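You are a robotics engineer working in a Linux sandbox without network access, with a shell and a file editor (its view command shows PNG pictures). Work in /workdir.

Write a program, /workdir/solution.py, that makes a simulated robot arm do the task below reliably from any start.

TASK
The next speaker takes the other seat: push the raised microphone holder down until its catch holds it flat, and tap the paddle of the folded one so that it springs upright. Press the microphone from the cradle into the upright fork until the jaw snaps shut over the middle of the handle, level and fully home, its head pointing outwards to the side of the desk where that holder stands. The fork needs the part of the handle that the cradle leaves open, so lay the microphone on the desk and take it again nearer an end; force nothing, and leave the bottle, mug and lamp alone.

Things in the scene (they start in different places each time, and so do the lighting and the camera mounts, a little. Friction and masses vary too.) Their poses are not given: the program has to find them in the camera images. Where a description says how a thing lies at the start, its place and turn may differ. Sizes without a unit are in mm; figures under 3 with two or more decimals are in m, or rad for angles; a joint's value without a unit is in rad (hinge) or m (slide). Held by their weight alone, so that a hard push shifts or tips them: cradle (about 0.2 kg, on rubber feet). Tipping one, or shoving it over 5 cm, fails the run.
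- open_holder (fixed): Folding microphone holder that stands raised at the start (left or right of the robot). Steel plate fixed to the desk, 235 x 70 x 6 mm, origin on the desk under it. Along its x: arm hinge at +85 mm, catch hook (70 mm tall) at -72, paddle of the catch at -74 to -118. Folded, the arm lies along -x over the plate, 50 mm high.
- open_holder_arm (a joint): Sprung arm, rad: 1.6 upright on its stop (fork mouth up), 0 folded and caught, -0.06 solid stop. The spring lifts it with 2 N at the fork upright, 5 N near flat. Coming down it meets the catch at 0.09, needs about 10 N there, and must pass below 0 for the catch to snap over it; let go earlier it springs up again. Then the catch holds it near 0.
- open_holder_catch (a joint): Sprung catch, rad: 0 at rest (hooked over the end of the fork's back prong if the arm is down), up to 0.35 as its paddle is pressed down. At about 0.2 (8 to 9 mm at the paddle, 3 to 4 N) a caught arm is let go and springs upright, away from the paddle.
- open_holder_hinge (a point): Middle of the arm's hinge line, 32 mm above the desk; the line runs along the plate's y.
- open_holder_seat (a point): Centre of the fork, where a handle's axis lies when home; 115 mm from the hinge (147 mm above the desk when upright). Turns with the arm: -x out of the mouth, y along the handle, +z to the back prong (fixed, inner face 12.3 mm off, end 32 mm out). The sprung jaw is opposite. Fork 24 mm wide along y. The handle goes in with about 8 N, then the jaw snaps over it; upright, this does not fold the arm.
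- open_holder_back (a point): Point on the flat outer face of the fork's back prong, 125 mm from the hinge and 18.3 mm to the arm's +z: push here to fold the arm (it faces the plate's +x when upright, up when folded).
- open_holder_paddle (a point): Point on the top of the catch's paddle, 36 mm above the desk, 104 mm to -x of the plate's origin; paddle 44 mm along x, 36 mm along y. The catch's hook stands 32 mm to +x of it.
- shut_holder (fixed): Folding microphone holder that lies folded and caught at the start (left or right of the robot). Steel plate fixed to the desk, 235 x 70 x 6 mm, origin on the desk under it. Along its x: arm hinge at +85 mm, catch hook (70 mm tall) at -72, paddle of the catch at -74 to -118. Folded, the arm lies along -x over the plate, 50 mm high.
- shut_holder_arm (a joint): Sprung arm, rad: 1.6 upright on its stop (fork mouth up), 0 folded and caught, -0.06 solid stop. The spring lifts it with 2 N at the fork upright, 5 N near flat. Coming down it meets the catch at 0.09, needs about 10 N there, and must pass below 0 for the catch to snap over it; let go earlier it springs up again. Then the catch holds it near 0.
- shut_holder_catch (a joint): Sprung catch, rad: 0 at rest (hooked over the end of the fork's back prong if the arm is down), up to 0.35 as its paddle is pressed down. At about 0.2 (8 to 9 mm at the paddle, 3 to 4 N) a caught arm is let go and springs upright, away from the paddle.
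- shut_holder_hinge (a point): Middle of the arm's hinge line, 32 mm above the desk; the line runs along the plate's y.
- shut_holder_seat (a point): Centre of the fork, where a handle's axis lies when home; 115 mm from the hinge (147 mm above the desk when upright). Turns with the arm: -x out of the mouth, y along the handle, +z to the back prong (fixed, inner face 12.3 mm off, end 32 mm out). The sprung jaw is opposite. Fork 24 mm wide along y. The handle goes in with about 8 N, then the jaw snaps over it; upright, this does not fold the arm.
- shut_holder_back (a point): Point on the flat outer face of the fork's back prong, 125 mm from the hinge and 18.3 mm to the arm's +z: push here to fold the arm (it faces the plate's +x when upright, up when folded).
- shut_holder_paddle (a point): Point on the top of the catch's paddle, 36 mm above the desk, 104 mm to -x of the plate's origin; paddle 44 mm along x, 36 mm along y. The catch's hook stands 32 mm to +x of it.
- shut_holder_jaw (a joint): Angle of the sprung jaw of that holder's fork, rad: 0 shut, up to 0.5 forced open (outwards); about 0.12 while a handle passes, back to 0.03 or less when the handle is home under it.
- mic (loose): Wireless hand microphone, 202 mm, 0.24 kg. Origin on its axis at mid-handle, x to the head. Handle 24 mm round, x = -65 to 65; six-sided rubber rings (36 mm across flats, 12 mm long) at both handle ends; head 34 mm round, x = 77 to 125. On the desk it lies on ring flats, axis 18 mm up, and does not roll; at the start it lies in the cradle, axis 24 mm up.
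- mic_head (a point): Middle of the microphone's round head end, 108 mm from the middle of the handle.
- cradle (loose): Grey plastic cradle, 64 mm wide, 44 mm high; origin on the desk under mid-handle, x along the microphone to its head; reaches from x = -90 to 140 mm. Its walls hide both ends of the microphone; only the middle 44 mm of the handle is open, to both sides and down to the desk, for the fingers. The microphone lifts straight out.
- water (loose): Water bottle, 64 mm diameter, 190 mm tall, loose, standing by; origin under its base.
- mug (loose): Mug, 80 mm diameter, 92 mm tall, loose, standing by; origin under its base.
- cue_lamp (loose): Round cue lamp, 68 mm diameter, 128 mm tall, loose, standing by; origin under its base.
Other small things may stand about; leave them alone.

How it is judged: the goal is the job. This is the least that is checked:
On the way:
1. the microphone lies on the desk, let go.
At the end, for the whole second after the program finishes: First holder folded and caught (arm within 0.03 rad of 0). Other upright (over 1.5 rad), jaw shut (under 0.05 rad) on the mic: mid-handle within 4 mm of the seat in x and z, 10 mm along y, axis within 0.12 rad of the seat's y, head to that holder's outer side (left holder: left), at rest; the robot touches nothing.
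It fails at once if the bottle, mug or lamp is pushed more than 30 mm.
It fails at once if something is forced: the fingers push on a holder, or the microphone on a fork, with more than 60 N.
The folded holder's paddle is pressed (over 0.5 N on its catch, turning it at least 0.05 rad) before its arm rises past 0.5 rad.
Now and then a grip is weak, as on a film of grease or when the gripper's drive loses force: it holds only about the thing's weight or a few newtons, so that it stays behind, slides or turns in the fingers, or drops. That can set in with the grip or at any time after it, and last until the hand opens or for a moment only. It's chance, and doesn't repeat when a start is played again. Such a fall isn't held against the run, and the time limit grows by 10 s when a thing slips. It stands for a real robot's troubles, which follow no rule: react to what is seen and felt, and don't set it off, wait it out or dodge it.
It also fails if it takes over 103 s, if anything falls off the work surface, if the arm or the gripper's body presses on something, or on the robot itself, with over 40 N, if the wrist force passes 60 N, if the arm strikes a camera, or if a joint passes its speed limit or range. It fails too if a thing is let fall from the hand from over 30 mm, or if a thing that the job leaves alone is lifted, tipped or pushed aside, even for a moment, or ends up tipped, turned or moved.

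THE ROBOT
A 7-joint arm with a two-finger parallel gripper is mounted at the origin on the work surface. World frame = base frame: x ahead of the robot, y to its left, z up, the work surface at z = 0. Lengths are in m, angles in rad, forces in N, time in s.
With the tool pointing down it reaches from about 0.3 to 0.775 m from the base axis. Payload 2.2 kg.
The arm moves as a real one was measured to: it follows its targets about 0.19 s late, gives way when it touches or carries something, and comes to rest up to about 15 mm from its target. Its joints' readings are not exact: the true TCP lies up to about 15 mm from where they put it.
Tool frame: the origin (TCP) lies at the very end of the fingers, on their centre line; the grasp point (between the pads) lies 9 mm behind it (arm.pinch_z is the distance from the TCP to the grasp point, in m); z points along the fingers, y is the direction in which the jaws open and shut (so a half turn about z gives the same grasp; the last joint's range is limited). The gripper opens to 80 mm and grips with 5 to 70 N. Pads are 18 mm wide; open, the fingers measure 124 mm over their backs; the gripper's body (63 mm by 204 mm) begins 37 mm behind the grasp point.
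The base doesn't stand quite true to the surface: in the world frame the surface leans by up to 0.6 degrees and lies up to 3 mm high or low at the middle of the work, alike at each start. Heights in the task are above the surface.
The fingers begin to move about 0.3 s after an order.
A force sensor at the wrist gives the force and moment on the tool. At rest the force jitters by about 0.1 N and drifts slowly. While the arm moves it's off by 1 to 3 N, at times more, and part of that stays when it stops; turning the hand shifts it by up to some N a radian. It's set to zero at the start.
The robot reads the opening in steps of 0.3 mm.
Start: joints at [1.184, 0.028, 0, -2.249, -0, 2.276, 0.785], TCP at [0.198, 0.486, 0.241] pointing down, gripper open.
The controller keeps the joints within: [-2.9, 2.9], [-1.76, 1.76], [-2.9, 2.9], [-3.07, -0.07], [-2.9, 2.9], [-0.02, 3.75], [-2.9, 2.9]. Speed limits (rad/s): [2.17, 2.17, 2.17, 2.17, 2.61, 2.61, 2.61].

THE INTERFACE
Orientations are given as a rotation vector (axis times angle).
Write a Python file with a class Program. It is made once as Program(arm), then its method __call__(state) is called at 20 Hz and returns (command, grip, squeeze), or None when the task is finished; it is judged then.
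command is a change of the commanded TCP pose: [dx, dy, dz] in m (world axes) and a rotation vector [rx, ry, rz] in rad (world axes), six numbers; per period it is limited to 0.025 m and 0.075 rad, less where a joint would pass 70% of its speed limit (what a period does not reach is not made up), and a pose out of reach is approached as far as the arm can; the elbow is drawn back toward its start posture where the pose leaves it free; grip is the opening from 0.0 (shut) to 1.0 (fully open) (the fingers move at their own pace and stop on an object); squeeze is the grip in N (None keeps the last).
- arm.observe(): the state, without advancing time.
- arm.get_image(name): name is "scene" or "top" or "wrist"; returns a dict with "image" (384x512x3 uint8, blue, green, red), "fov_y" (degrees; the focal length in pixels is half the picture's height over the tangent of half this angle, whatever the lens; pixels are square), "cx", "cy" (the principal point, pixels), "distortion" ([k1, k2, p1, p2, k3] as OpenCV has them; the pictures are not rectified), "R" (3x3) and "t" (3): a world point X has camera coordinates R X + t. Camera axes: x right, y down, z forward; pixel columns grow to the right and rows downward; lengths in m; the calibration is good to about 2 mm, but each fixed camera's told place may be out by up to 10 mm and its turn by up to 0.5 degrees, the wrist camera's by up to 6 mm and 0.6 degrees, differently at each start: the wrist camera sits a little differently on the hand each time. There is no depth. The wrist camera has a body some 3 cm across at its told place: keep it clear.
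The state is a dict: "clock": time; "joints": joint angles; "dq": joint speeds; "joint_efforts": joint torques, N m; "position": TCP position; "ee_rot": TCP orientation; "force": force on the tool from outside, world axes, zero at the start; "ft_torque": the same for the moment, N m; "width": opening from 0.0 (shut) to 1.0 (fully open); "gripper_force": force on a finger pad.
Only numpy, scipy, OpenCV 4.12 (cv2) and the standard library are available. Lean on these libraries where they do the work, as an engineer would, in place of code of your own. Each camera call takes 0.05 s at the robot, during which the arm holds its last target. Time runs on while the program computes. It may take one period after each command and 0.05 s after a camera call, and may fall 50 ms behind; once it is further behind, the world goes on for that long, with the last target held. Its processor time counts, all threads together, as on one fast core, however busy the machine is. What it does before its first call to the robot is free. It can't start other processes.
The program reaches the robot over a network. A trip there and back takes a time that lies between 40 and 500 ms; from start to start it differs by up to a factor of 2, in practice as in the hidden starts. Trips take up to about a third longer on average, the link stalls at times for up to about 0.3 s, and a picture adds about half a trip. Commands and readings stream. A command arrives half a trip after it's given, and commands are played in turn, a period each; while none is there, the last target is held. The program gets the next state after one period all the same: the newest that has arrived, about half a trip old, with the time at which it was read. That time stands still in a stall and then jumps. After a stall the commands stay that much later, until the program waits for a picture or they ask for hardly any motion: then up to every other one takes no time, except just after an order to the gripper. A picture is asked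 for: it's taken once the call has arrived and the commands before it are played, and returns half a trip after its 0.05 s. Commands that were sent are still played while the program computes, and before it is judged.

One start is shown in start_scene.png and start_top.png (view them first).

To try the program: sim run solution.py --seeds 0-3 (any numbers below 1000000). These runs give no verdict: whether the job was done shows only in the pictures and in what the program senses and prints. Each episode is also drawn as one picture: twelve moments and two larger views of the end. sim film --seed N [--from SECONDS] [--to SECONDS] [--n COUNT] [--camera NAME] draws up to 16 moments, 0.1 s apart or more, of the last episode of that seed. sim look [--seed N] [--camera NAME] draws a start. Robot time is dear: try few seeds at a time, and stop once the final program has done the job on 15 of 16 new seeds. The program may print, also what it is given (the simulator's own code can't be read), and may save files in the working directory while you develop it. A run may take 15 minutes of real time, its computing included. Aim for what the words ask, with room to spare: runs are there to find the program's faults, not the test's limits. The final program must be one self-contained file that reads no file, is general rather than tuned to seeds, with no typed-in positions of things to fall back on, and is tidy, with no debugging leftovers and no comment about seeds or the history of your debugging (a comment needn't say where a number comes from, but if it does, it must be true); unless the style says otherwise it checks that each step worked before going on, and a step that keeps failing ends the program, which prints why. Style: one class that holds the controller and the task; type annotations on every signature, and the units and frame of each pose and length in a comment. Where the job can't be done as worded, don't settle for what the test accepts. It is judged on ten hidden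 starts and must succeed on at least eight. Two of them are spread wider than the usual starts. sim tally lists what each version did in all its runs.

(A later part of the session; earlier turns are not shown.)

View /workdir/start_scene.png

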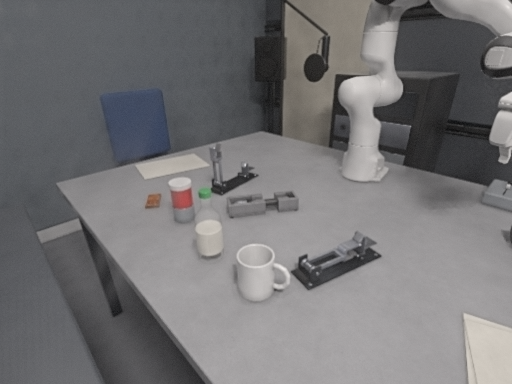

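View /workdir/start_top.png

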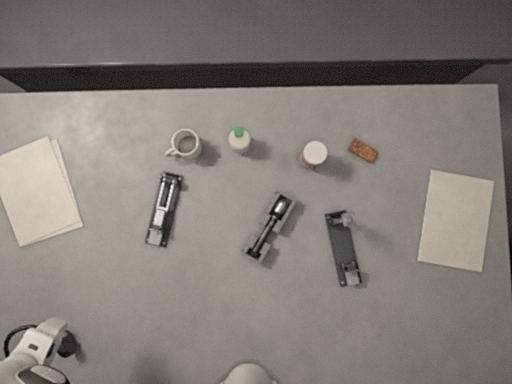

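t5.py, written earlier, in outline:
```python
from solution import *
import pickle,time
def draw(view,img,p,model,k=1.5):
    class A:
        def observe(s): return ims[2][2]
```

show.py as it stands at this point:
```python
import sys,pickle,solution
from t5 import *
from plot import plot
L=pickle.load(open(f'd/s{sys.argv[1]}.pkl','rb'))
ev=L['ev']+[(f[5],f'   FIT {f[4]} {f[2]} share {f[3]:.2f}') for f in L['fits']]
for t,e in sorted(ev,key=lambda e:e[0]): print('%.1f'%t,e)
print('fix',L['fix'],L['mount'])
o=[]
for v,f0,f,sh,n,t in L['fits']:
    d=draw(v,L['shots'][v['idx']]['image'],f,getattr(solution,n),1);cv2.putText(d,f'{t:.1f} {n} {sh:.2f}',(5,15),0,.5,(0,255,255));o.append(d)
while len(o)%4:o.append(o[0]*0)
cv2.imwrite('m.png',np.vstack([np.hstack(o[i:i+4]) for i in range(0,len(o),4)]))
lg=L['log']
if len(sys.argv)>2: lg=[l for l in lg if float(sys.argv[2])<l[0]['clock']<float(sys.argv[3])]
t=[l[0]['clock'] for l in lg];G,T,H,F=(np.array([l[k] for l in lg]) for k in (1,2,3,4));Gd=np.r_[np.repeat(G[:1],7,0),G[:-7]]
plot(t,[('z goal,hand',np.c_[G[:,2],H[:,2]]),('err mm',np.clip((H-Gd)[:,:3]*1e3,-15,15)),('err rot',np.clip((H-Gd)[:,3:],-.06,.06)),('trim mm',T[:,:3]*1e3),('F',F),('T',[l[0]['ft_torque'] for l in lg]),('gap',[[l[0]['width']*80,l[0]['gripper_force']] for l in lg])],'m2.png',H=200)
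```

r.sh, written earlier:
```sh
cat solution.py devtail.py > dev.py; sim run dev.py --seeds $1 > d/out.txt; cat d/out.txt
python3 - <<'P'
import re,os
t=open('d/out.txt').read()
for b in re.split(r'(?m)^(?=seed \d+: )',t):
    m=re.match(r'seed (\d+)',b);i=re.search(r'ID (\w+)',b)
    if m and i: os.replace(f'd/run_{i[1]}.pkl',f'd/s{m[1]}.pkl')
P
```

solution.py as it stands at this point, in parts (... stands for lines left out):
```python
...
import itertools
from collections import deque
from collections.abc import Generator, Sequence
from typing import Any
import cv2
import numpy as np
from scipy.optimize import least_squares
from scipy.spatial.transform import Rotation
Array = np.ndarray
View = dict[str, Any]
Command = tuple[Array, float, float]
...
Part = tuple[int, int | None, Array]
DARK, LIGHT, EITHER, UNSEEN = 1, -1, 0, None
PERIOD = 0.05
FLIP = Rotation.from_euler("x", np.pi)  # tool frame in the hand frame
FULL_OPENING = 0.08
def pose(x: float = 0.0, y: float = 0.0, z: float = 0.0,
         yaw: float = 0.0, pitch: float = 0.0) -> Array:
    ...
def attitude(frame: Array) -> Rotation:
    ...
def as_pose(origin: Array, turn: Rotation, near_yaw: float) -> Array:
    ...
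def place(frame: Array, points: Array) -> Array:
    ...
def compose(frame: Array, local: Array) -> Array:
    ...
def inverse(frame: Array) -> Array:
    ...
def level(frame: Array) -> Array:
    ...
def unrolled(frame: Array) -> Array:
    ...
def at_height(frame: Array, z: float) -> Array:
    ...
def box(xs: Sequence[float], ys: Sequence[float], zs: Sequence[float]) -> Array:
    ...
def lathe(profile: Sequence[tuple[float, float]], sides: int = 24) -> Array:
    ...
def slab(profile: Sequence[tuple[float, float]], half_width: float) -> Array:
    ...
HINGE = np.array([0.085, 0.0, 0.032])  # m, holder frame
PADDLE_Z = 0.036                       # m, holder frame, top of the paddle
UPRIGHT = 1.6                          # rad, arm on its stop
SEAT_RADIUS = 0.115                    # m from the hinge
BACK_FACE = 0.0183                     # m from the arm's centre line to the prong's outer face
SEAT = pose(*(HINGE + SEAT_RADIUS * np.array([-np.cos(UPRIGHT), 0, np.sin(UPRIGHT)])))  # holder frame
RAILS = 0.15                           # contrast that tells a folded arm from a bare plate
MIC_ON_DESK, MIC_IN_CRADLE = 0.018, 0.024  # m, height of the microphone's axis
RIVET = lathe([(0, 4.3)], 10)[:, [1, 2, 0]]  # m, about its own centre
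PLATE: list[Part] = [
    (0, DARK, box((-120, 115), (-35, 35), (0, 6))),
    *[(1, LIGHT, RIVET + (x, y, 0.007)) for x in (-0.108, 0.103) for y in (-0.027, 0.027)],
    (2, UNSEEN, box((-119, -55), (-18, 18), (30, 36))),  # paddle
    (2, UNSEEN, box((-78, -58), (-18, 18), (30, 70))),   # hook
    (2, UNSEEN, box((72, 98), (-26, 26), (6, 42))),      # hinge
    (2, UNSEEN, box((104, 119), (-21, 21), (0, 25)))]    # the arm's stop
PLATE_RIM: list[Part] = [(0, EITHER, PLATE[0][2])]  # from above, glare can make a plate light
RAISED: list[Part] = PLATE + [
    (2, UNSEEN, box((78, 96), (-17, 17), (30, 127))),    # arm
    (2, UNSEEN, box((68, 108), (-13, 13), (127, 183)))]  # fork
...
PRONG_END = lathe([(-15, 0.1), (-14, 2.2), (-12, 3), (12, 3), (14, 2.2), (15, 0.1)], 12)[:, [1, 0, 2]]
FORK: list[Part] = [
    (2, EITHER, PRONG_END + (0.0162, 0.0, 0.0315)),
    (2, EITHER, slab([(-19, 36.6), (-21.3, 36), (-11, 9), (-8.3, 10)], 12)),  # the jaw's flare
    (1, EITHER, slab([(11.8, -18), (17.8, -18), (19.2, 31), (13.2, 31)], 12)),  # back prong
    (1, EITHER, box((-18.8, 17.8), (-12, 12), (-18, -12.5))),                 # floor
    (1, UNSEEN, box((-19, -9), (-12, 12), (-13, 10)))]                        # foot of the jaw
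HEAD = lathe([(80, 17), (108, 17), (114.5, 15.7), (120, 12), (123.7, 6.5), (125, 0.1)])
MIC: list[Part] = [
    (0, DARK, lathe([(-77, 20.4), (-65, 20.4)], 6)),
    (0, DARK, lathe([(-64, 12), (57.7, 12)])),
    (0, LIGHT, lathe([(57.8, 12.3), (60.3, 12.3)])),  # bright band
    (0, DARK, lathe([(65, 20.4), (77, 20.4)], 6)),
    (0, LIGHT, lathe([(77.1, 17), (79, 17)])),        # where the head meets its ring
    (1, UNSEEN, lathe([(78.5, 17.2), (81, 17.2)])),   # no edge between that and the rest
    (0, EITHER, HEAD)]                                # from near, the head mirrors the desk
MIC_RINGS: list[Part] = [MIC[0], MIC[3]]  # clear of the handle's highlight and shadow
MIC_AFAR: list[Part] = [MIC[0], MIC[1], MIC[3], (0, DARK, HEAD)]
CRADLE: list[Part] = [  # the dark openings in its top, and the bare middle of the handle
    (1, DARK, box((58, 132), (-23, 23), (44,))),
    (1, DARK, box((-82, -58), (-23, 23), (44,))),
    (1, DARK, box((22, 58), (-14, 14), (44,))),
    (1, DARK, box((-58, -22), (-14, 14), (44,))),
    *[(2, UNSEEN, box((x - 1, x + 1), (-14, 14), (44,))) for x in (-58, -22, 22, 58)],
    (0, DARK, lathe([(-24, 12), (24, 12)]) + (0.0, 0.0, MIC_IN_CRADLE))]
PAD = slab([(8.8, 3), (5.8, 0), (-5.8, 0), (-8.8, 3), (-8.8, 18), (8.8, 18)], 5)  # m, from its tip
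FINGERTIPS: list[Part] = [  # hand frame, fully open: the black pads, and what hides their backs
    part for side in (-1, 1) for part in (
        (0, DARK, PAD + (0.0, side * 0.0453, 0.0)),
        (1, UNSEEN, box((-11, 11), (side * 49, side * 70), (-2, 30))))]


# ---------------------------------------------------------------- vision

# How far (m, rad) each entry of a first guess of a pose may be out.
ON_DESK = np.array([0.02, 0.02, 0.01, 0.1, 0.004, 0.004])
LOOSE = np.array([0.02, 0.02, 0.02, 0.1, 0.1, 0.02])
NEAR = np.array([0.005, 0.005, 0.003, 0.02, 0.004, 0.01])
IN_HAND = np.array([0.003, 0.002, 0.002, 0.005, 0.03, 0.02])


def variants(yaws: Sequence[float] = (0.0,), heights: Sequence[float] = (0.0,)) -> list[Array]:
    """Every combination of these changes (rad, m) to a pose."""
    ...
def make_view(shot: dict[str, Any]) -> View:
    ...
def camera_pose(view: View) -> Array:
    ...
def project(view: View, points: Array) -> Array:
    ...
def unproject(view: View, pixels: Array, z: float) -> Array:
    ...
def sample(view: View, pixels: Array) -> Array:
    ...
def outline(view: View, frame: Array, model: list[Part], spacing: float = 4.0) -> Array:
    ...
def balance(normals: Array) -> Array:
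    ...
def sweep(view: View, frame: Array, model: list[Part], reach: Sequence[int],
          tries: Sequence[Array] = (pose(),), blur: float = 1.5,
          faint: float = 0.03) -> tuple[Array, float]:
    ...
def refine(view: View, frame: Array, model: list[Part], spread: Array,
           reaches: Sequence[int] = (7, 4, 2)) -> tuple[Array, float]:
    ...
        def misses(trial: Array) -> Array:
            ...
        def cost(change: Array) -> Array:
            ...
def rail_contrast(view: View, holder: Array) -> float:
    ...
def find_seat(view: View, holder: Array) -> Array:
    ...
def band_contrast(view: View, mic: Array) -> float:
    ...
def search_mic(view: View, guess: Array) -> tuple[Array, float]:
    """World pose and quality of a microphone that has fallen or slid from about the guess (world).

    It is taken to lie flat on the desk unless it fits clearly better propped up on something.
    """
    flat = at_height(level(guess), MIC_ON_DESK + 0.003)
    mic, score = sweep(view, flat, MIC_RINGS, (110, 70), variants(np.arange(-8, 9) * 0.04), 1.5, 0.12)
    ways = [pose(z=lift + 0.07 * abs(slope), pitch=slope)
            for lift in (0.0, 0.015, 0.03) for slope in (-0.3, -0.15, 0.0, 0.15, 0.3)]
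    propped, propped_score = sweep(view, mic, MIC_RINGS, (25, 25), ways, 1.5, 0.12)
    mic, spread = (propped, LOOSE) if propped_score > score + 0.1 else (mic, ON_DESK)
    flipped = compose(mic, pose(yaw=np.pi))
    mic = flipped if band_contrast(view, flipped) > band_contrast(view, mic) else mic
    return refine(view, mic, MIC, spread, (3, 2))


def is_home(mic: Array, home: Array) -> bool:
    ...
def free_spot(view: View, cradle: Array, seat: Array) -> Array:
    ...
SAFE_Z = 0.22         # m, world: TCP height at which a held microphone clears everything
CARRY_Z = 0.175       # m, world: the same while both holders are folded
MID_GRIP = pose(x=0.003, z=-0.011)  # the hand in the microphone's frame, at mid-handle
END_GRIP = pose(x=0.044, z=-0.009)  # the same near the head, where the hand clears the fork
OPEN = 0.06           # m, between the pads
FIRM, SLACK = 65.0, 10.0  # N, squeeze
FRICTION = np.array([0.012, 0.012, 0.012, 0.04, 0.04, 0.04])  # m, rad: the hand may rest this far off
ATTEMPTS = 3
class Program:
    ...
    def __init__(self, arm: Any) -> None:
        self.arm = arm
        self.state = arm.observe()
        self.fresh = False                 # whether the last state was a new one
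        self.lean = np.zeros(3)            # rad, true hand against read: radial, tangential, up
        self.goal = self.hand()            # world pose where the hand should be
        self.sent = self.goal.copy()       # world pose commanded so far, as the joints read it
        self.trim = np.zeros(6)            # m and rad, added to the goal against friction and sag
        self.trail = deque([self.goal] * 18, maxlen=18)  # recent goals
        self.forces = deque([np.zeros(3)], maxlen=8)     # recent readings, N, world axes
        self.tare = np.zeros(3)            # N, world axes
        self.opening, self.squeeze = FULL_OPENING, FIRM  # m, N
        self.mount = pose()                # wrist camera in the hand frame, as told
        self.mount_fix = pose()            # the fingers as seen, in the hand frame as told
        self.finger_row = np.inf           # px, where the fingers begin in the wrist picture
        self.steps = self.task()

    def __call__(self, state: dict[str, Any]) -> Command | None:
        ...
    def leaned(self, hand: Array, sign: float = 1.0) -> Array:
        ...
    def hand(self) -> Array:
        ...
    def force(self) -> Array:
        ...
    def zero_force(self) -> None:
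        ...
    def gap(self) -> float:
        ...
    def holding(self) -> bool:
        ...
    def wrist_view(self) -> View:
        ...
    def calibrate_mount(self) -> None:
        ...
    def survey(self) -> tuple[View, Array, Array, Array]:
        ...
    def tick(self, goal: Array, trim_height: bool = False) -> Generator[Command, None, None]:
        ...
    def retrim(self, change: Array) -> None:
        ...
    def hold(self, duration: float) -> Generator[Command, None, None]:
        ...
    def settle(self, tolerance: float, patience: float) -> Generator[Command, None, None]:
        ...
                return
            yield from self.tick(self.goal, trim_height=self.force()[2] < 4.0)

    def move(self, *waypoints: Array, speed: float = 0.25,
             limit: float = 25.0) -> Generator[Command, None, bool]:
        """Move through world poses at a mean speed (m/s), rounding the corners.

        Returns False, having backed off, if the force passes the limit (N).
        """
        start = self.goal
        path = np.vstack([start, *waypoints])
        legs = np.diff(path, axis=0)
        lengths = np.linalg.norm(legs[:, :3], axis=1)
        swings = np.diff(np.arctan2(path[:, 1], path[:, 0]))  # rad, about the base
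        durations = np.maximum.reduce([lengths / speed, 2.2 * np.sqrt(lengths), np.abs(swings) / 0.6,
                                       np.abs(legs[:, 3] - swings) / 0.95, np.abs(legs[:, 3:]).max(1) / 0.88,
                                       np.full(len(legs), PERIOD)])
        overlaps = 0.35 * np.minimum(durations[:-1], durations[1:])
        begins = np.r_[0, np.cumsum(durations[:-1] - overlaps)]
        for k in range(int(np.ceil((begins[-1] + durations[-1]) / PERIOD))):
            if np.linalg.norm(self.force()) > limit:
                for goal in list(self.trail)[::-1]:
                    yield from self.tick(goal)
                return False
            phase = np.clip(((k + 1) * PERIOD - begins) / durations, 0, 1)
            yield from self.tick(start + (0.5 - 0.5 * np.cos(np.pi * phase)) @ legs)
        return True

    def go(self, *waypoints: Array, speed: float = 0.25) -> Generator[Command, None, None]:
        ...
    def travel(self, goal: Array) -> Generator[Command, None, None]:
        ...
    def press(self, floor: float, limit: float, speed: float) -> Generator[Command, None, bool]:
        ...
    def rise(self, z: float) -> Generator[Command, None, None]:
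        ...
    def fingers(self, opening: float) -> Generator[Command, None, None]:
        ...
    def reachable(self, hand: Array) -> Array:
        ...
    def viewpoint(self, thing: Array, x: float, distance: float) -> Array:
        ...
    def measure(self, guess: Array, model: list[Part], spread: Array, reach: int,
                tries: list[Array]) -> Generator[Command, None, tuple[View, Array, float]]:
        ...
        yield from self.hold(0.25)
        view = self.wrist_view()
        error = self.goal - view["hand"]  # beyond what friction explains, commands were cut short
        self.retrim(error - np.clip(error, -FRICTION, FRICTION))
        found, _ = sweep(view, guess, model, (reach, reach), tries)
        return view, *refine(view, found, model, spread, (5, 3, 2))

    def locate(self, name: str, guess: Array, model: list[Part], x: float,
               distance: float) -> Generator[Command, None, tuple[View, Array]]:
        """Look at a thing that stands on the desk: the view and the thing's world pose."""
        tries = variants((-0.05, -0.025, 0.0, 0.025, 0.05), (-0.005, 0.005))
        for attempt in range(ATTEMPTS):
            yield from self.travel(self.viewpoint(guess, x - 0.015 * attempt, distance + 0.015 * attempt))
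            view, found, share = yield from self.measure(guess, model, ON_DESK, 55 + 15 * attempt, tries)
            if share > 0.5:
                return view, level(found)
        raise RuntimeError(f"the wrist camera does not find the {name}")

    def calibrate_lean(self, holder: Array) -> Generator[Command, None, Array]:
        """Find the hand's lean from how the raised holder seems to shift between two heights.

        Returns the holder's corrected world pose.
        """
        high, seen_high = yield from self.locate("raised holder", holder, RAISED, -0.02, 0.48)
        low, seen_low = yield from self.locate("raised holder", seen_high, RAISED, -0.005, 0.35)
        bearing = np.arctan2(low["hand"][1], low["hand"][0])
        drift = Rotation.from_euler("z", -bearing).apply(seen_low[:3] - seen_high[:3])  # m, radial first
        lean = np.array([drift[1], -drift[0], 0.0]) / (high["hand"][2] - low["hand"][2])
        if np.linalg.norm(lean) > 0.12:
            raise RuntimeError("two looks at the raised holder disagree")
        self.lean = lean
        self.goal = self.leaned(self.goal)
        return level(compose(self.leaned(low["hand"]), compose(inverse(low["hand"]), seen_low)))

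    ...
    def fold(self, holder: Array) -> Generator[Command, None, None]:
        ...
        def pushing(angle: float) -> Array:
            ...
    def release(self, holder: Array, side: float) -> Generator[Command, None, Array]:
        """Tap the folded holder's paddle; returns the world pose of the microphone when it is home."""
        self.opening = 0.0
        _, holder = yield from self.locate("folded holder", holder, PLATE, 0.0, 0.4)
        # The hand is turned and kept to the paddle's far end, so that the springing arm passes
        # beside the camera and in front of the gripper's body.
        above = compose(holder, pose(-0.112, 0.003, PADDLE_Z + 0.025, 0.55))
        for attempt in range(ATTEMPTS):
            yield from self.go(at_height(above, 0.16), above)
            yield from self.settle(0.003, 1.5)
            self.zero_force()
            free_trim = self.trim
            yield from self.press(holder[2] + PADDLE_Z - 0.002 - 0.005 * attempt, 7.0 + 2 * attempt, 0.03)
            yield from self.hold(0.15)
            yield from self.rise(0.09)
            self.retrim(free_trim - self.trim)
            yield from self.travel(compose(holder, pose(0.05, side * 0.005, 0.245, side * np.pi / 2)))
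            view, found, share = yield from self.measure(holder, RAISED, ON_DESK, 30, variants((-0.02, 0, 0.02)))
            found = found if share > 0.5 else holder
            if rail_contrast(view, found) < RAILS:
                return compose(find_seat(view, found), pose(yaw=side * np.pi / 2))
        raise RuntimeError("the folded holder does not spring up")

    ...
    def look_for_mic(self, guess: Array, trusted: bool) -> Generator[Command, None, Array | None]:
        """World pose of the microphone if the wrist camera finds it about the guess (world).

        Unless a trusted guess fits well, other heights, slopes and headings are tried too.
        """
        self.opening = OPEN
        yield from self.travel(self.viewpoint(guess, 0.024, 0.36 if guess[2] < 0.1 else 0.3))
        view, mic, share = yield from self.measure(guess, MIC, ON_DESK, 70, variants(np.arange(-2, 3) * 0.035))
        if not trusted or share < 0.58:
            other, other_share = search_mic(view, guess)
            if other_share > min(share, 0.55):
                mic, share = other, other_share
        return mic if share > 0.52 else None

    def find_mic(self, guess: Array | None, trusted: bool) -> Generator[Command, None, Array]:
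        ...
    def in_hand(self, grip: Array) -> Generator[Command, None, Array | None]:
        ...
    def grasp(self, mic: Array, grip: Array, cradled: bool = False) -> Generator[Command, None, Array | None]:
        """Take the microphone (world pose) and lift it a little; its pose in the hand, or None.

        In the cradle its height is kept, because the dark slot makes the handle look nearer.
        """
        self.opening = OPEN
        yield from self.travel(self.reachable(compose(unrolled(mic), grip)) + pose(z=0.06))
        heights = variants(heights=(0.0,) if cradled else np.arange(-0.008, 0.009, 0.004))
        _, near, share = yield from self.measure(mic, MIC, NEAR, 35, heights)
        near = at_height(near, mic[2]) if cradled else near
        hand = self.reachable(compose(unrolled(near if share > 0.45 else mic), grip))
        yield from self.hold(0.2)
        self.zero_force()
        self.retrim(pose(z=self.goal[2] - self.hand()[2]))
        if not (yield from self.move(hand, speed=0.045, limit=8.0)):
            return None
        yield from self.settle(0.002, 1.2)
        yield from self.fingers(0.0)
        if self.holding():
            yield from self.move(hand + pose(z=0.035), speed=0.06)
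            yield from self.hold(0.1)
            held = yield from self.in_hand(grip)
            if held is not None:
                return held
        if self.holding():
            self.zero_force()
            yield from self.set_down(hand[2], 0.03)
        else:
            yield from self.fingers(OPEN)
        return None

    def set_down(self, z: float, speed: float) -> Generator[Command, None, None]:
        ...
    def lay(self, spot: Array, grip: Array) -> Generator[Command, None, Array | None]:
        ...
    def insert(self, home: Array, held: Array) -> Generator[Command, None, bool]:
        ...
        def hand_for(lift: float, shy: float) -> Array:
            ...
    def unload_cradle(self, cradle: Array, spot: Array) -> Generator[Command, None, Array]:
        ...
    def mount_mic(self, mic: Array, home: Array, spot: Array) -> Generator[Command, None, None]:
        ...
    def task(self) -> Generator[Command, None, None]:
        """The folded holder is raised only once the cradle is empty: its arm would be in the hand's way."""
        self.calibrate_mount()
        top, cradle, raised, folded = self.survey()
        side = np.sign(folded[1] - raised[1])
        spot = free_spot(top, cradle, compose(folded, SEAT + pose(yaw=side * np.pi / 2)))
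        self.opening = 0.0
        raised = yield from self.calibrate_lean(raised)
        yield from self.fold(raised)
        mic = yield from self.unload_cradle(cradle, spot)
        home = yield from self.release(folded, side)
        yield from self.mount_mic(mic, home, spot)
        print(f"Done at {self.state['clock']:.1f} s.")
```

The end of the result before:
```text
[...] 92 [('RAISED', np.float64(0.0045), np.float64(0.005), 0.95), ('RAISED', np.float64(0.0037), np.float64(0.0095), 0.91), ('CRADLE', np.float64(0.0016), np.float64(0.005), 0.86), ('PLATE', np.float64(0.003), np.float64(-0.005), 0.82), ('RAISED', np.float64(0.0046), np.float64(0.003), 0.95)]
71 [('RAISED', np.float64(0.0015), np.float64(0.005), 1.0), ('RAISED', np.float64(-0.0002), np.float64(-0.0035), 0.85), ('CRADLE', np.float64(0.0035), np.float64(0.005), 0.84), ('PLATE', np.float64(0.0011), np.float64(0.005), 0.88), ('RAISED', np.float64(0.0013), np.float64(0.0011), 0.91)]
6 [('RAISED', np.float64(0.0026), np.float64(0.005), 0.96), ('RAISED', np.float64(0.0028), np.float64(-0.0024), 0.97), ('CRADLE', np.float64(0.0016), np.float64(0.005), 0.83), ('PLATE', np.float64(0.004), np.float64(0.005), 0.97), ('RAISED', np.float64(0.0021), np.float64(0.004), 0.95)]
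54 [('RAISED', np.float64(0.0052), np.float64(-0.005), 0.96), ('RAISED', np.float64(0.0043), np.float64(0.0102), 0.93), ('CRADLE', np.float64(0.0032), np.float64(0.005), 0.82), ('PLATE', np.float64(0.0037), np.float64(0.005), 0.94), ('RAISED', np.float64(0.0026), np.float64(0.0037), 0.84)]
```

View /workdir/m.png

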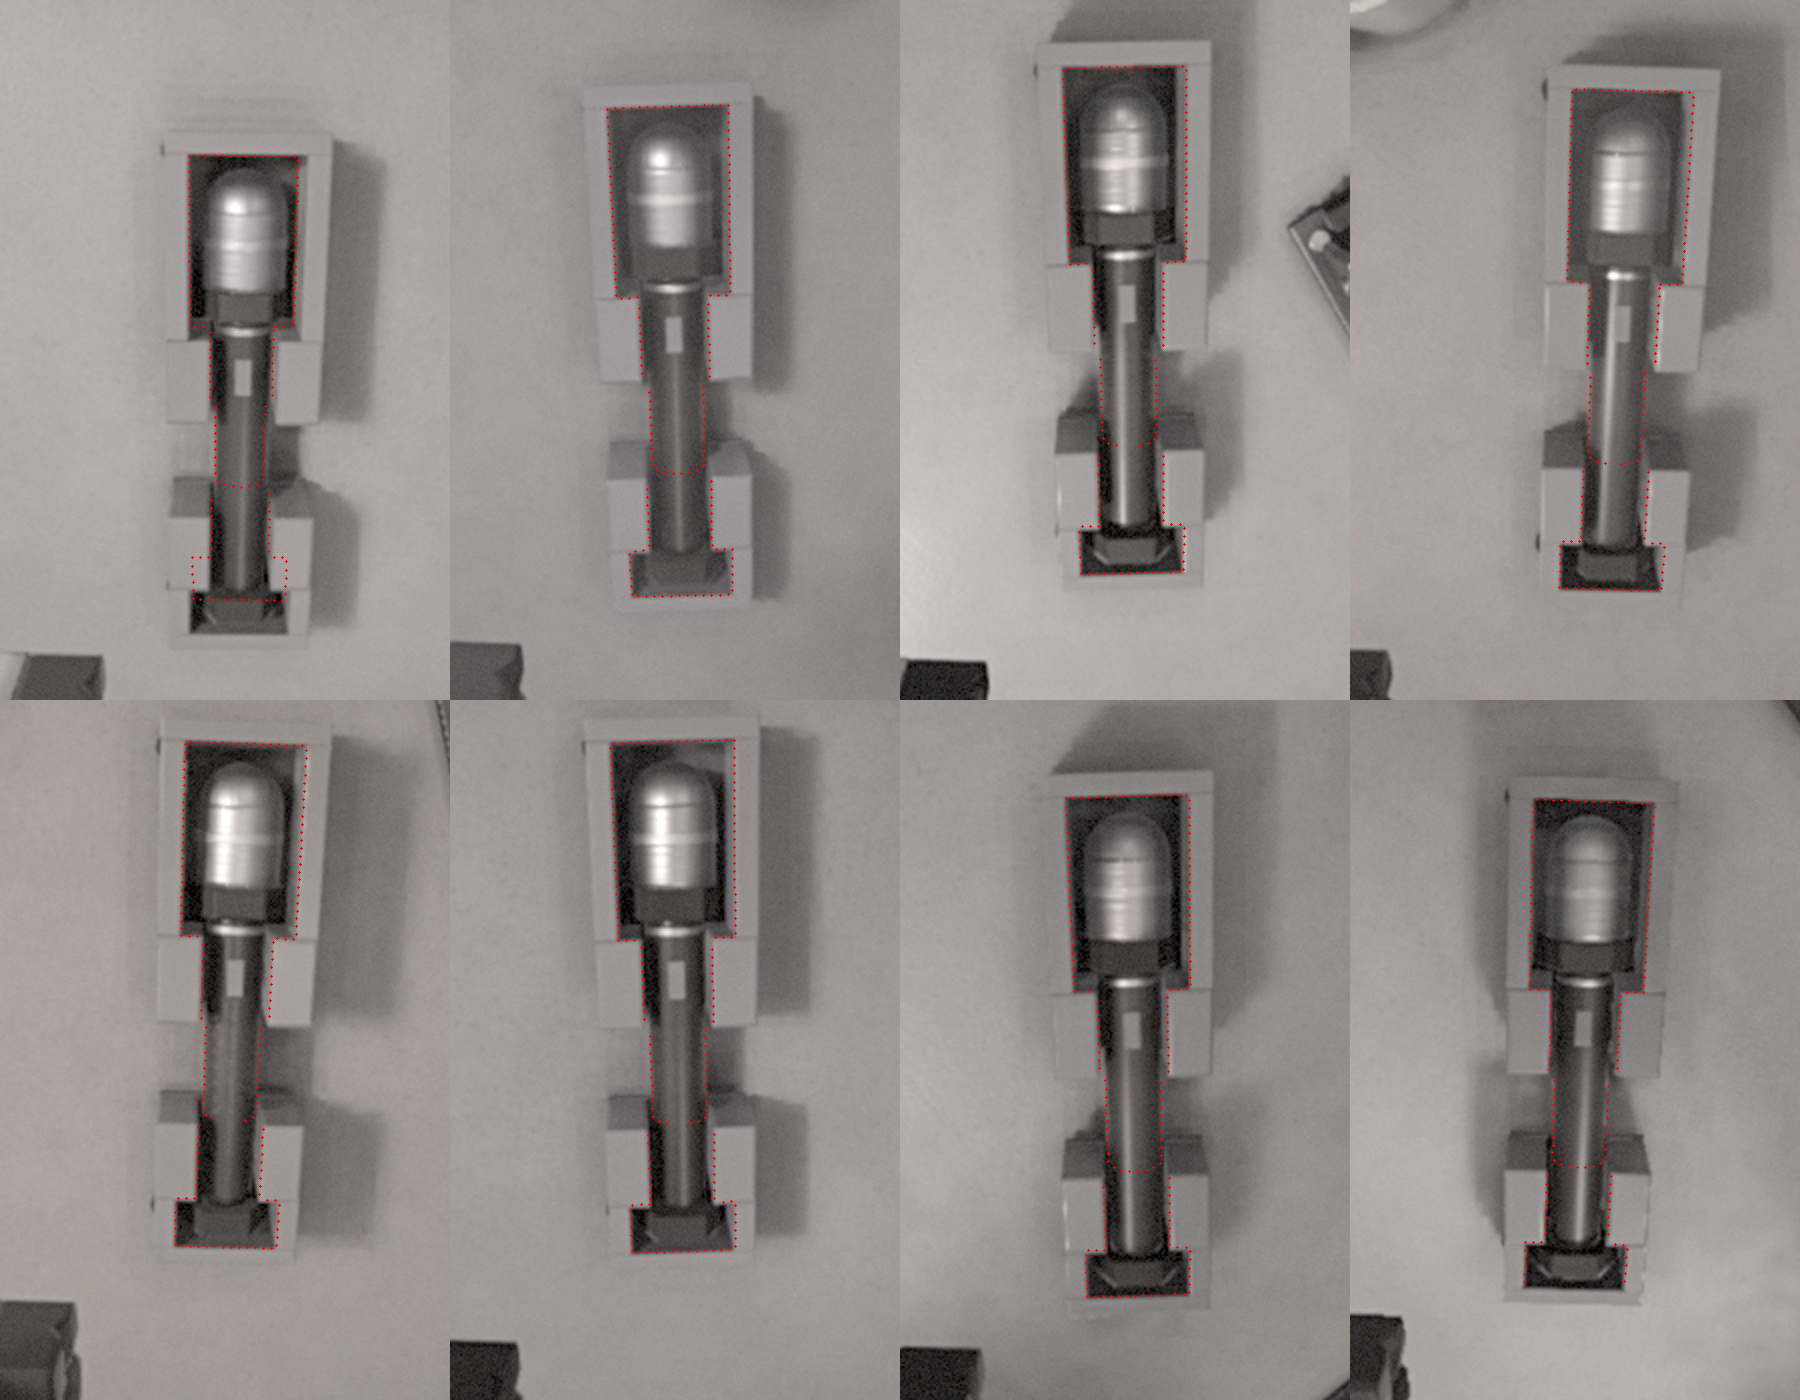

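```bash
cd /workdir && cat > t13.py <<'P'
from t5 import *
import solution
for s in (78,108,0,1,92,71,6,54):
    L=pickle.load(open(f'd/s{s}.pkl','rb'))
    desk=[f[2] for v,f0,f,sh,n,t in L['fits'] if n=='RAISED'][1]
    for v,f0,f,sh,n,t in L['fits']:
        if n in('CRADLE','PLATE'):
            v=dict(v,log=make_view(L['shots'][v['idx']])['log']);m=getattr(solution,n)
            for sz in (0.001,0.002):
              out=[]
              for dz in (-.006,-.003,0,.003,.006):
                g=at_height(level(f0),desk+dz)+pose(.005,.005,0,.012)
                r,sc=sweep(v,g,m,(55,55),variants((-0.05,-0.025,0,0.025,0.05),(-0.004,0,0.004)))
                sp=ON_DESK.copy();sp[2]=sz
                r2,sh2=refine(v,r,m,sp,(5,3,2));out.append('%5.1f>%5.1f %.2f %.4f|'%(r[2]*1e3,r2[2]*1e3,sh2,r2[0]))
              print(s,n,sz,*out)
P
python3 t13.py
```

```text
78 CRADLE 0.001  -5.6> -5.9 0.54 0.4907|   5.4>  4.8 0.83 0.4917|   4.4>  3.9 0.84 0.4916|   3.4>  3.0 0.83 0.4916|   6.4>  5.7 0.82 0.4918|
78 CRADLE 0.002  -5.6> -6.5 0.53 0.4907|   5.4>  3.5 0.83 0.4916|   4.4>  2.9 0.80 0.4916|   3.4>  2.2 0.80 0.4915|   6.4>  4.2 0.84 0.4916|
108 CRADLE 0.001   0.8>  1.8 0.84 0.5021|   3.8>  3.8 0.84 0.5023|   2.8>  3.3 0.85 0.5023|   5.8>  4.9 0.86 0.5024|   4.8>  4.2 0.86 0.5024|
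108 CRADLE 0.002   0.8>  3.1 0.84 0.5022|   3.8>  3.8 0.84 0.5023|   2.8>  3.5 0.84 0.5023|   5.8>  4.1 0.86 0.5024|   4.8>  3.9 0.85 0.5023|
108 PLATE 0.001   0.8>  1.9 0.94 0.4580|  -0.2>  1.2 0.95 0.4580|   2.8>  3.2 0.97 0.4582|   1.8>  2.6 0.96 0.4581|   4.8>  4.5 0.92 0.4583|
108 PLATE 0.002   0.8>  3.0 0.97 0.4582|  -0.2>  2.7 0.97 0.4581|   2.8>  3.6 0.96 0.4582|   1.8>  3.4 0.96 0.4582|   4.8>  4.2 0.95 0.4583|
0 CRADLE 0.001   2.6>  3.0 0.84 0.6041|   5.6>  4.6 0.85 0.6044|   4.6>  4.0 0.83 0.6043|   7.6>  6.4 0.85 0.6045|   6.6>  5.4 0.85 0.6045|
0 CRADLE 0.002   2.6>  3.3 0.83 0.6042|   5.6>  3.9 0.83 0.6043|   4.6>  3.7 0.83 0.6043|   7.6>  4.3 0.83 0.6044|   6.6>  4.1 0.83 0.6044|
0 PLATE 0.001   2.6>  2.4 0.82 0.5256|   1.6>  1.7 0.81 0.5255|   0.6>  1.1 0.83 0.5255|   3.6>  3.2 0.85 0.5257|   6.6>  5.3 0.81 0.5259|
0 PLATE 0.002   2.6>  2.2 0.83 0.5255|   1.6>  1.8 0.83 0.5255|   0.6>  1.5 0.83 0.5255|   3.6>  2.5 0.83 0.5256|   6.6>  3.8 0.84 0.5257|
1 CRADLE 0.001  -2.7> -2.0 0.67 0.6153|   0.3>  1.3 0.81 0.6150|   3.3>  2.9 0.85 0.6152|   6.3>  5.4 0.88 0.6152|   9.3>  8.0 0.74 0.6150|
1 CRADLE 0.002  -2.7>  1.3 0.82 0.6150|   0.3>  2.2 0.84 0.6151|   3.3>  2.7 0.87 0.6152|   6.3>  3.3 0.88 0.6152|   9.3>  5.5 0.81 0.6152|
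1 PLATE 0.001   5.3>  5.8 0.91 0.4057|   8.3>  7.7 0.89 0.4060|   7.3>  7.0 0.90 0.4060|  10.3>  9.5 0.81 0.4070|   9.3>  8.5 0.86 0.4063|
1 PLATE 0.002   5.3>  6.3 0.93 0.4058|   8.3>  7.0 0.90 0.4059|   7.3>  6.7 0.90 0.4059|  10.3>  7.7 0.89 0.4061|   9.3>  7.3 0.88 0.4060|
92 CRADLE 0.001   1.7>  1.7 0.87 0.4002|   0.7>  1.0 0.85 0.4002|  -0.3> -0.1 0.83 0.4003|   2.7>  2.2 0.88 0.4003|   5.7>  4.6 0.81 0.4003|
92 CRADLE 0.002   1.7>  1.7 0.86 0.4002|   0.7>  1.3 0.86 0.4002|  -0.3>  0.9 0.84 0.4002|   2.7>  1.9 0.86 0.4003|   5.7>  2.5 0.86 0.4004|
92 PLATE 0.001   1.7>  3.0 0.89 0.5374|   4.7>  4.5 0.93 0.5377|   7.7>  6.3 0.95 0.5379|  10.7>  8.7 0.83 0.5386|   9.7>  7.8 0.89 0.5382|
92 PLATE 0.002   1.7>  3.8 0.92 0.5376|   4.7>  4.3 0.92 0.5377|   7.7>  5.1 0.95 0.5378|  10.7>  5.9 0.96 0.5378|   9.7>  5.6 0.96 0.5378|
71 CRADLE 0.001  -2.2> -1.9 0.69 0.5697|   0.8>  1.1 0.83 0.5694|   3.8>  3.6 0.84 0.5697|  -1.2> -0.9 0.68 0.5695|   1.8>  2.1 0.83 0.5695|
71 CRADLE 0.002  -2.2> -1.3 0.68 0.5696|   0.8>  2.3 0.82 0.5694|   3.8>  3.5 0.83 0.5697|  -1.2> -0.2 0.68 0.5695|   1.8>  2.8 0.83 0.5695|
71 PLATE 0.001  -2.2> -1.0 0.86 0.3715|   0.8>  0.9 0.88 0.3717|  -0.2>  0.4 0.89 0.3717|  -1.2> -0.3 0.86 0.3716|   1.8>  1.6 0.89 0.3718|
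71 PLATE 0.002  -2.2>  0.3 0.89 0.3717|   0.8>  0.9 0.89 0.3717|  -0.2>  0.7 0.88 0.3717|  -1.2>  0.4 0.89 0.3717|   1.8>  1.2 0.89 0.3718|
6 CRADLE 0.001  -3.2> -2.8 0.69 0.4908|  -4.2> -3.9 0.54 0.4903|  -1.2> -0.5 0.83 0.4909|   1.8>  1.7 0.82 0.4913|   4.8>  3.9 0.88 0.4914|
6 CRADLE 0.002  -3.2>  0.0 0.81 0.4910|  -4.2> -1.8 0.71 0.4910|  -1.2>  0.9 0.83 0.4911|   1.8>  1.7 0.84 0.4913|   4.8>  2.1 0.83 0.4913|
6 PLATE 0.001   0.8>  2.5 0.95 0.4849|   3.8>  3.9 0.97 0.4851|   6.8>  5.5 0.95 0.4852|   5.8>  4.9 0.95 0.4852|   4.8>  4.4 0.96 0.4851|
6 PLATE 0.002   0.8>  3.4 0.95 0.4850|   3.8>  3.9 0.97 0.4851|   6.8>  4.5 0.97 0.4851|   5.8>  4.3 0.97 0.4851|   4.8>  4.1 0.97 0.4851|
54 CRADLE 0.001  -1.7> -1.2 0.74 0.5618|   1.3>  1.4 0.81 0.5619|   0.3>  0.4 0.79 0.5619|   3.3>  3.2 0.82 0.5620|   6.3>  5.7 0.85 0.5622|
54 CRADLE 0.002  -1.7> -0.0 0.81 0.5618|   1.3>  1.7 0.83 0.5619|   0.3>  0.8 0.81 0.5619|   3.3>  3.2 0.82 0.5620|   6.3>  4.9 0.84 0.5621|
54 PLATE 0.001   2.3>  2.9 0.93 0.4117|   5.3>  4.5 0.94 0.4120|   8.3>  6.5 0.94 0.4124|   7.3>  5.8 0.94 0.4122|   6.3>  5.1 0.94 0.4121|
54 PLATE 0.002   2.3>  3.4 0.94 0.4118|   5.3>  3.9 0.95 0.4119|   8.3>  4.7 0.94 0.4120|   7.3>  4.4 0.94 0.4120|   6.3>  4.2 0.93 0.4119|
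```

```bash
cd /workdir && python3 - <<'P'
s=open('solution.py').read()
def rep(a,b):
    global s
    assert s.count(a)==1,(a,s.count(a))
    s=s.replace(a,b)
rep('''ON_DESK = np.array([0.02, 0.02, 0.01, 0.1, 0.004, 0.004])
''','''STANDING = np.array([0.02, 0.02, 0.003, 0.1, 0.004, 0.004])
LYING = np.array([0.02, 0.02, 0.01, 0.1, 0.004, 0.004])
''')
rep("else (mic, ON_DESK)","else (mic, LYING)")
rep("MIC, ON_DESK, 70","MIC, LYING, 70")
rep("RAISED, ON_DESK, 30","RAISED, STANDING, 30")
rep('''    def locate(self, name: str, guess: Array, model: list[Part], x: float,
               distance: float) -> Generator[Command, None, tuple[View, Array]]:
        """Look at a thing that stands on the desk: the view and the thing's world pose."""
        tries = variants((-0.05, -0.025, 0.0, 0.025, 0.05), (-0.005, 0.005))
        for attempt in range(ATTEMPTS):
            yield from self.travel(self.viewpoint(guess, x - 0.015 * attempt, distance + 0.015 * attempt))
            view, found, share = yield from self.measure(guess, model, ON_DESK, 55 + 15 * attempt, tries)
''','''    def locate(self, name: str, guess: Array, model: list[Part], x: float, distance: float,
               heights: Sequence[float] = (0.0,)) -> Generator[Command, None, tuple[View, Array]]:
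        """Look at the point x (m) of a thing on the desk from `distance` m: the view and its world pose.

        heights (m) are the offsets from the desk's supposed height that are tried.
        """
        guess = at_height(guess, self.desk)
        for attempt in range(ATTEMPTS):
            yield from self.travel(self.viewpoint(guess, x - 0.015 * attempt, distance + 0.015 * attempt))
            tries = variants(np.arange(-2 - 2 * attempt, 3 + 2 * attempt) * 0.025, heights)
            view, found, share = yield from self.measure(guess, model, STANDING, 55 + 15 * attempt, tries)
''')
rep('''        """Find the hand's lean from how the raised holder seems to shift between two heights.

        Returns the holder's corrected world pose.
        """
        high, seen_high = yield from self.locate("raised holder", holder, RAISED, -0.02, 0.48)
        low, seen_low = yield from self.locate("raised holder", seen_high, RAISED, -0.005, 0.35)
''','''        """Find the hand's lean from how the raised holder seems to shift between two looks.

        Also notes the desk's height. Returns the holder's corrected world pose.
        """
        heights = np.arange(-3, 4) * 0.004
        high, seen_high = yield from self.locate("raised holder", holder, RAISED, -0.02, 0.48, heights)
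        low, seen_low = yield from self.locate("raised holder", seen_high, RAISED, -0.005, 0.35, heights)
''')
rep('''        return level(compose(self.leaned(low["hand"]), compose(inverse(low["hand"]), seen_low)))
''','''        holder = level(compose(self.leaned(low["hand"]), compose(inverse(low["hand"]), seen_low)))
        self.desk = (seen_high[2] + holder[2]) / 2
        return holder
''')
rep('''        self.finger_row = np.inf ''','''        self.desk = 0.0                    # m, world: the desk's height as the wrist camera sees it
        self.finger_row = np.inf ''')
rep('''_, holder = yield from self.locate("folded holder", holder, PLATE, 0.0, 0.4)''','''_, holder = yield from self.locate("folded holder", holder, PLATE, 0.0, 0.4, (-0.004, 0.0, 0.004))''')
rep('''        hand = self.reachable(compose(unrolled(near if share > 0.45 else mic), grip))
''','''        hand = self.reachable(compose(unrolled(near if share > 0.45 else mic), grip))
        hand[2] = max(hand[2], self.desk + 0.004)
''')
rep('''        Returns False, having backed off, if the force passes the limit (N).
        """
        start = self.goal
''','''        Returns False, having backed off, if the force rises past the limit (N).
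        """
        start, limit = self.goal, max(limit, np.linalg.norm(self.force()) + 5.0)
''')
rep('''        yield from self.fold(raised)
''','''        spot[2] += self.desk
        yield from self.fold(raised)
''')
open('solution.py','w').write(s)
P
grep -n ON_DESK solution.py; bash r.sh 78 weak:end; python3 show.py 78
```

```text
110:MIC_ON_DESK, MIC_IN_CRADLE = 0.018, 0.024  # m, height of the microphone's axis
360:    flat = at_height(level(guess), MIC_ON_DESK + 0.003)
397:            best, best_merit = pose(*spots[k, :2], MIC_ON_DESK, yaw), merit[k]
753:            guess, score = sweep(view, pose(0.5, 0.0, MIC_ON_DESK), MIC_AFAR, (int(0.62 * metre), int(0.3 * metre)),
seed 78: ran (84.65 s, 1.95 s of it while the program computed)
  peaks (forces smoothed over 0.04 s; joint_speed as a share of its limit): {'wrist_N': 25.31, 'joint_speed': 0.56}
  printed:
    held [-0.0025  0.002   0.0159 -0.0002 -0.0084 -0.0151] 0.7 0.0165
    held [-0.0048 -0.0003  0.0074  0.0052 -0.0261  0.0171] 0.66 0.0092
    held [-0.0438  0.0004  0.0086  0.0015 -0.0003 -0.0085] 0.92 0.0086
    FAULT at 52.7167
    held [-0.0509  0.0013  0.0179 -0.     -0.0002  0.    ] 0.01 0.018
    held [-0.0542 -0.0037  0.0174 -0.0008  0.0105  0.0002] 0.03 0.0166
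    off [ 0.1583  0.2461 -0.1305 -0.2098 -0.0005 -0.    ]
    held [-0.0444  0.0003  0.0086  0.0032 -0.0001 -0.0124] 0.93 0.0086
    held [-0.0444  0.0004  0.0089  0.0029  0.0042 -0.0102] 0.94 0.0086
    held [-0.0444 -0.0001  0.0085  0.0061  0.0115 -0.0119] 0.95 0.0077
    depth True [ 0.0013 -0.0011  0.002   0.0068 -0.     -0.0205]
    off [-0.0002  0.0004  0.0014 -0.005   0.0001 -0.    ]
    Done at 82.6 s.
    ID 2ae6a5 lean [0.0418 0.0109 0.    ] fix [-0.0048 -0.0042 -0.0006]
seed 78 drawn, picture: /workdir/pics/film_19_78.png
1 run
0.0 rails 0.012
0.0 rails 0.352
0.0    FIT FINGERTIPS [ 0.2009  0.4802  0.2414  1.1859 -0.0018  0.0021] share 0.90
4.3 locate (4.3s) -> [array([ 0.5035, -0.3104,  0.0019,  0.4097,  0.    ,  0.    ])]
4.3    FIT RAISED [ 0.5035 -0.3104  0.0019  0.4097  0.0017 -0.    ] share 0.84
6.5 locate (2.1s) -> [array([ 0.5051, -0.3052,  0.0047,  0.4183,  0.    ,  0.    ])]
6.5 calibrate_lean (6.5s) -> [ 0.5082 -0.2952  0.0053  0.4178  0.      0.    ]
6.5    FIT RAISED [ 0.5051 -0.3052  0.0047  0.4183  0.0003 -0.0003] share 0.90
14.0 press (2.2s) -> True F=[-4.4186  6.5176 16.3043] z=0.0475 floor=0.0427
16.1 rails 0.367
16.1 fold (9.7s) -> None
17.9 locate (1.8s) -> [array([ 0.4922, -0.0272,  0.0013,  0.3668,  0.    ,  0.    ])]
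17.9    FIT CRADLE [ 0.4922 -0.0272  0.0013  0.3668  0.0005  0.    ] share 0.79
19.8    FIT MIC [ 0.4943 -0.0268  0.0213  0.3732 -0.0001 -0.0005] share 0.71
22.9 settle (1.2s) -> None err=[-1.6841  0.1932 -3.3127  2.242  -1.625   4.2532]
24.8 in_hand (0.1s) -> [-0.0025  0.002   0.0159 -0.0002 -0.0084 -0.0151]
24.8 grasp (6.9s) -> [-0.0025  0.002   0.0159 -0.0002 -0.0084 -0.0151]
24.8    FIT MIC [ 0.5016 -0.0244  0.0542  0.375  -0.0301 -0.0251] share 0.70
28.6 in_hand (0.2s) -> [-0.0048 -0.0003  0.0074  0.0052 -0.0261  0.0171]
28.6    FIT MIC [ 0.3023  0.4017  0.1773  1.2948 -0.0518  0.0254] share 0.66
32.0 press (1.7s) -> True F=[-2.003  -3.017   9.5561] z=0.0072 floor=-0.0044
33.2 set_down (2.9s) -> None
33.2 lay (6.7s) -> [0.3113 0.4083 0.0216 1.2858 0.     0.    ]
33.2 unload_cradle (17.1s) -> [0.3113 0.4083 0.0216 1.2858 0.     0.    ]
35.7 locate (2.5s) -> [array([ 0.4484,  0.2339,  0.0034, -0.102 ,  0.    ,  0.    ])]
35.7    FIT PLATE [ 0.4484  0.2339  0.0034 -0.102   0.0004  0.0002] share 0.90
38.7 settle (1.2s) -> None err=[ 1.3703 -0.876   1.1709  0.4834 -8.8339  6.6075]
40.2 press (1.5s) -> False F=[-2.4164 -0.5448  3.6054] z=0.0368 floor=0.0374
43.0 rails 0.013
43.0 release (9.9s) -> [0.5399 0.2206 0.1507 1.4723 0.     0.    ]
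43.0    FIT RAISED [ 0.4488  0.2331  0.0038 -0.0985  0.0003  0.0011] share 0.93
43.0    FIT FORK [ 0.5399  0.2206  0.1507 -0.0985 -0.0001  0.0001] share 0.54
44.8 look_for_mic (1.8s) -> [ 0.3077  0.4047  0.0199  1.282  -0.0005  0.    ]
44.8 find_mic (1.8s) -> [ 0.3077  0.4047  0.0199  1.282  -0.0005  0.    ]
44.8    FIT MIC [ 0.3077  0.4047  0.0199  1.282  -0.0005  0.    ] share 0.86
46.7    FIT MIC [ 0.3095  0.4059  0.0214  1.2852 -0.0013 -0.0011] share 0.88
49.7 settle (1.2s) -> None err=[-0.6538 -0.373  -3.3034 -0.9821 -1.5571  4.4197]
51.5 in_hand (0.1s) -> [-0.0438  0.0004  0.0086  0.0015 -0.0003 -0.0085]
51.5 grasp (6.7s) -> [-0.0438  0.0004  0.0086  0.0015 -0.0003 -0.0085]
51.5    FIT MIC [ 0.3155  0.415   0.0449  1.2886 -0.0278 -0.0204] share 0.92
53.8 in_hand (0.2s) -> None
53.8 insert (2.3s) -> False
53.8    FIT MIC [0.5197 0.2122 0.2345 1.4434 0.01   0.0007] share 0.01
55.5 in_hand (0.1s) -> None
55.5    FIT MIC [0.3066 0.4    0.2321 1.2924 0.0286 0.026 ] share 0.03
57.8 press (0.8s) -> True F=[-0.148   0.7641  3.2188] z=0.1083 floor=-0.0024
60.4 press (2.3s) -> False F=[-0.3215  0.932   1.8856] z=0.0272 floor=0.0276
60.7 press (0.3s) -> True F=[-1.0098 -2.3617  8.0432] z=0.0209 floor=-0.0024
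61.9 set_down (4.9s) -> None
61.9 lay (8.1s) -> [0.3115 0.4086 0.0216 1.2896 0.     0.    ]
63.5 look_for_mic (1.6s) -> [ 0.3105  0.4024  0.0202  1.2626 -0.0005 -0.    ]
63.5 find_mic (1.6s) -> [ 0.3105  0.4024  0.0202  1.2626 -0.0005 -0.    ]
63.5    FIT MIC [ 0.3105  0.4024  0.0202  1.2626 -0.0006 -0.    ] share 0.86
63.5    FIT MIC [ 0.3105  0.4024  0.0202  1.2626 -0.0005 -0.    ] share 0.85
65.4    FIT MIC [ 0.3122  0.4036  0.0216  1.2656 -0.0006 -0.0015] share 0.81
68.4 settle (1.2s) -> None err=[-1.2415 -0.4879 -3.2696  1.2494 -0.0668  1.0554]
70.3 in_hand (0.1s) -> [-0.0444  0.0003  0.0086  0.0032 -0.0001 -0.0124]
70.3 grasp (6.8s) -> [-0.0444  0.0003  0.0086  0.0032 -0.0001 -0.0124]
70.3    FIT MIC [ 0.3177  0.4118  0.0449  1.2672 -0.0289 -0.0179] share 0.93
72.6 in_hand (0.1s) -> [-0.0444  0.0004  0.0089  0.0029  0.0042 -0.0102]
72.6    FIT MIC [ 0.5303  0.2126  0.2255  1.4412  0.0115 -0.0212] share 0.94
74.9 settle (1.3s) -> None err=[ 0.5564 -0.0177  0.8957  0.1286 -0.2729 -4.0364]
78.6 press (2.8s) -> True F=[-1.3713 -0.0515 14.2849] z=0.1439 floor=0.1350
79.6 in_hand (0.2s) -> [-0.0444 -0.0001  0.0085  0.0061  0.0115 -0.0119]
79.6    FIT MIC [ 0.541   0.2218  0.1533  1.4804  0.0011 -0.0201] share 0.95
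81.1 insert (10.8s) -> True
82.5 look_for_mic (1.4s) -> [ 0.5395  0.2204  0.1521  1.4673  0.0001 -0.    ]
82.5 find_mic (1.4s) -> [ 0.5395  0.2204  0.1521  1.4673  0.0001 -0.    ]
82.5 mount_mic (39.5s) -> None
82.5    FIT MIC [ 0.5395  0.2204  0.1521  1.4673  0.0001 -0.    ] share 0.70
fix [-0.0048 -0.0042 -0.0006  0.0032 -0.0001  0.0022] [ 0.0701  0.0119  0.0915 -1.5715 -0.0013  2.8062]
```

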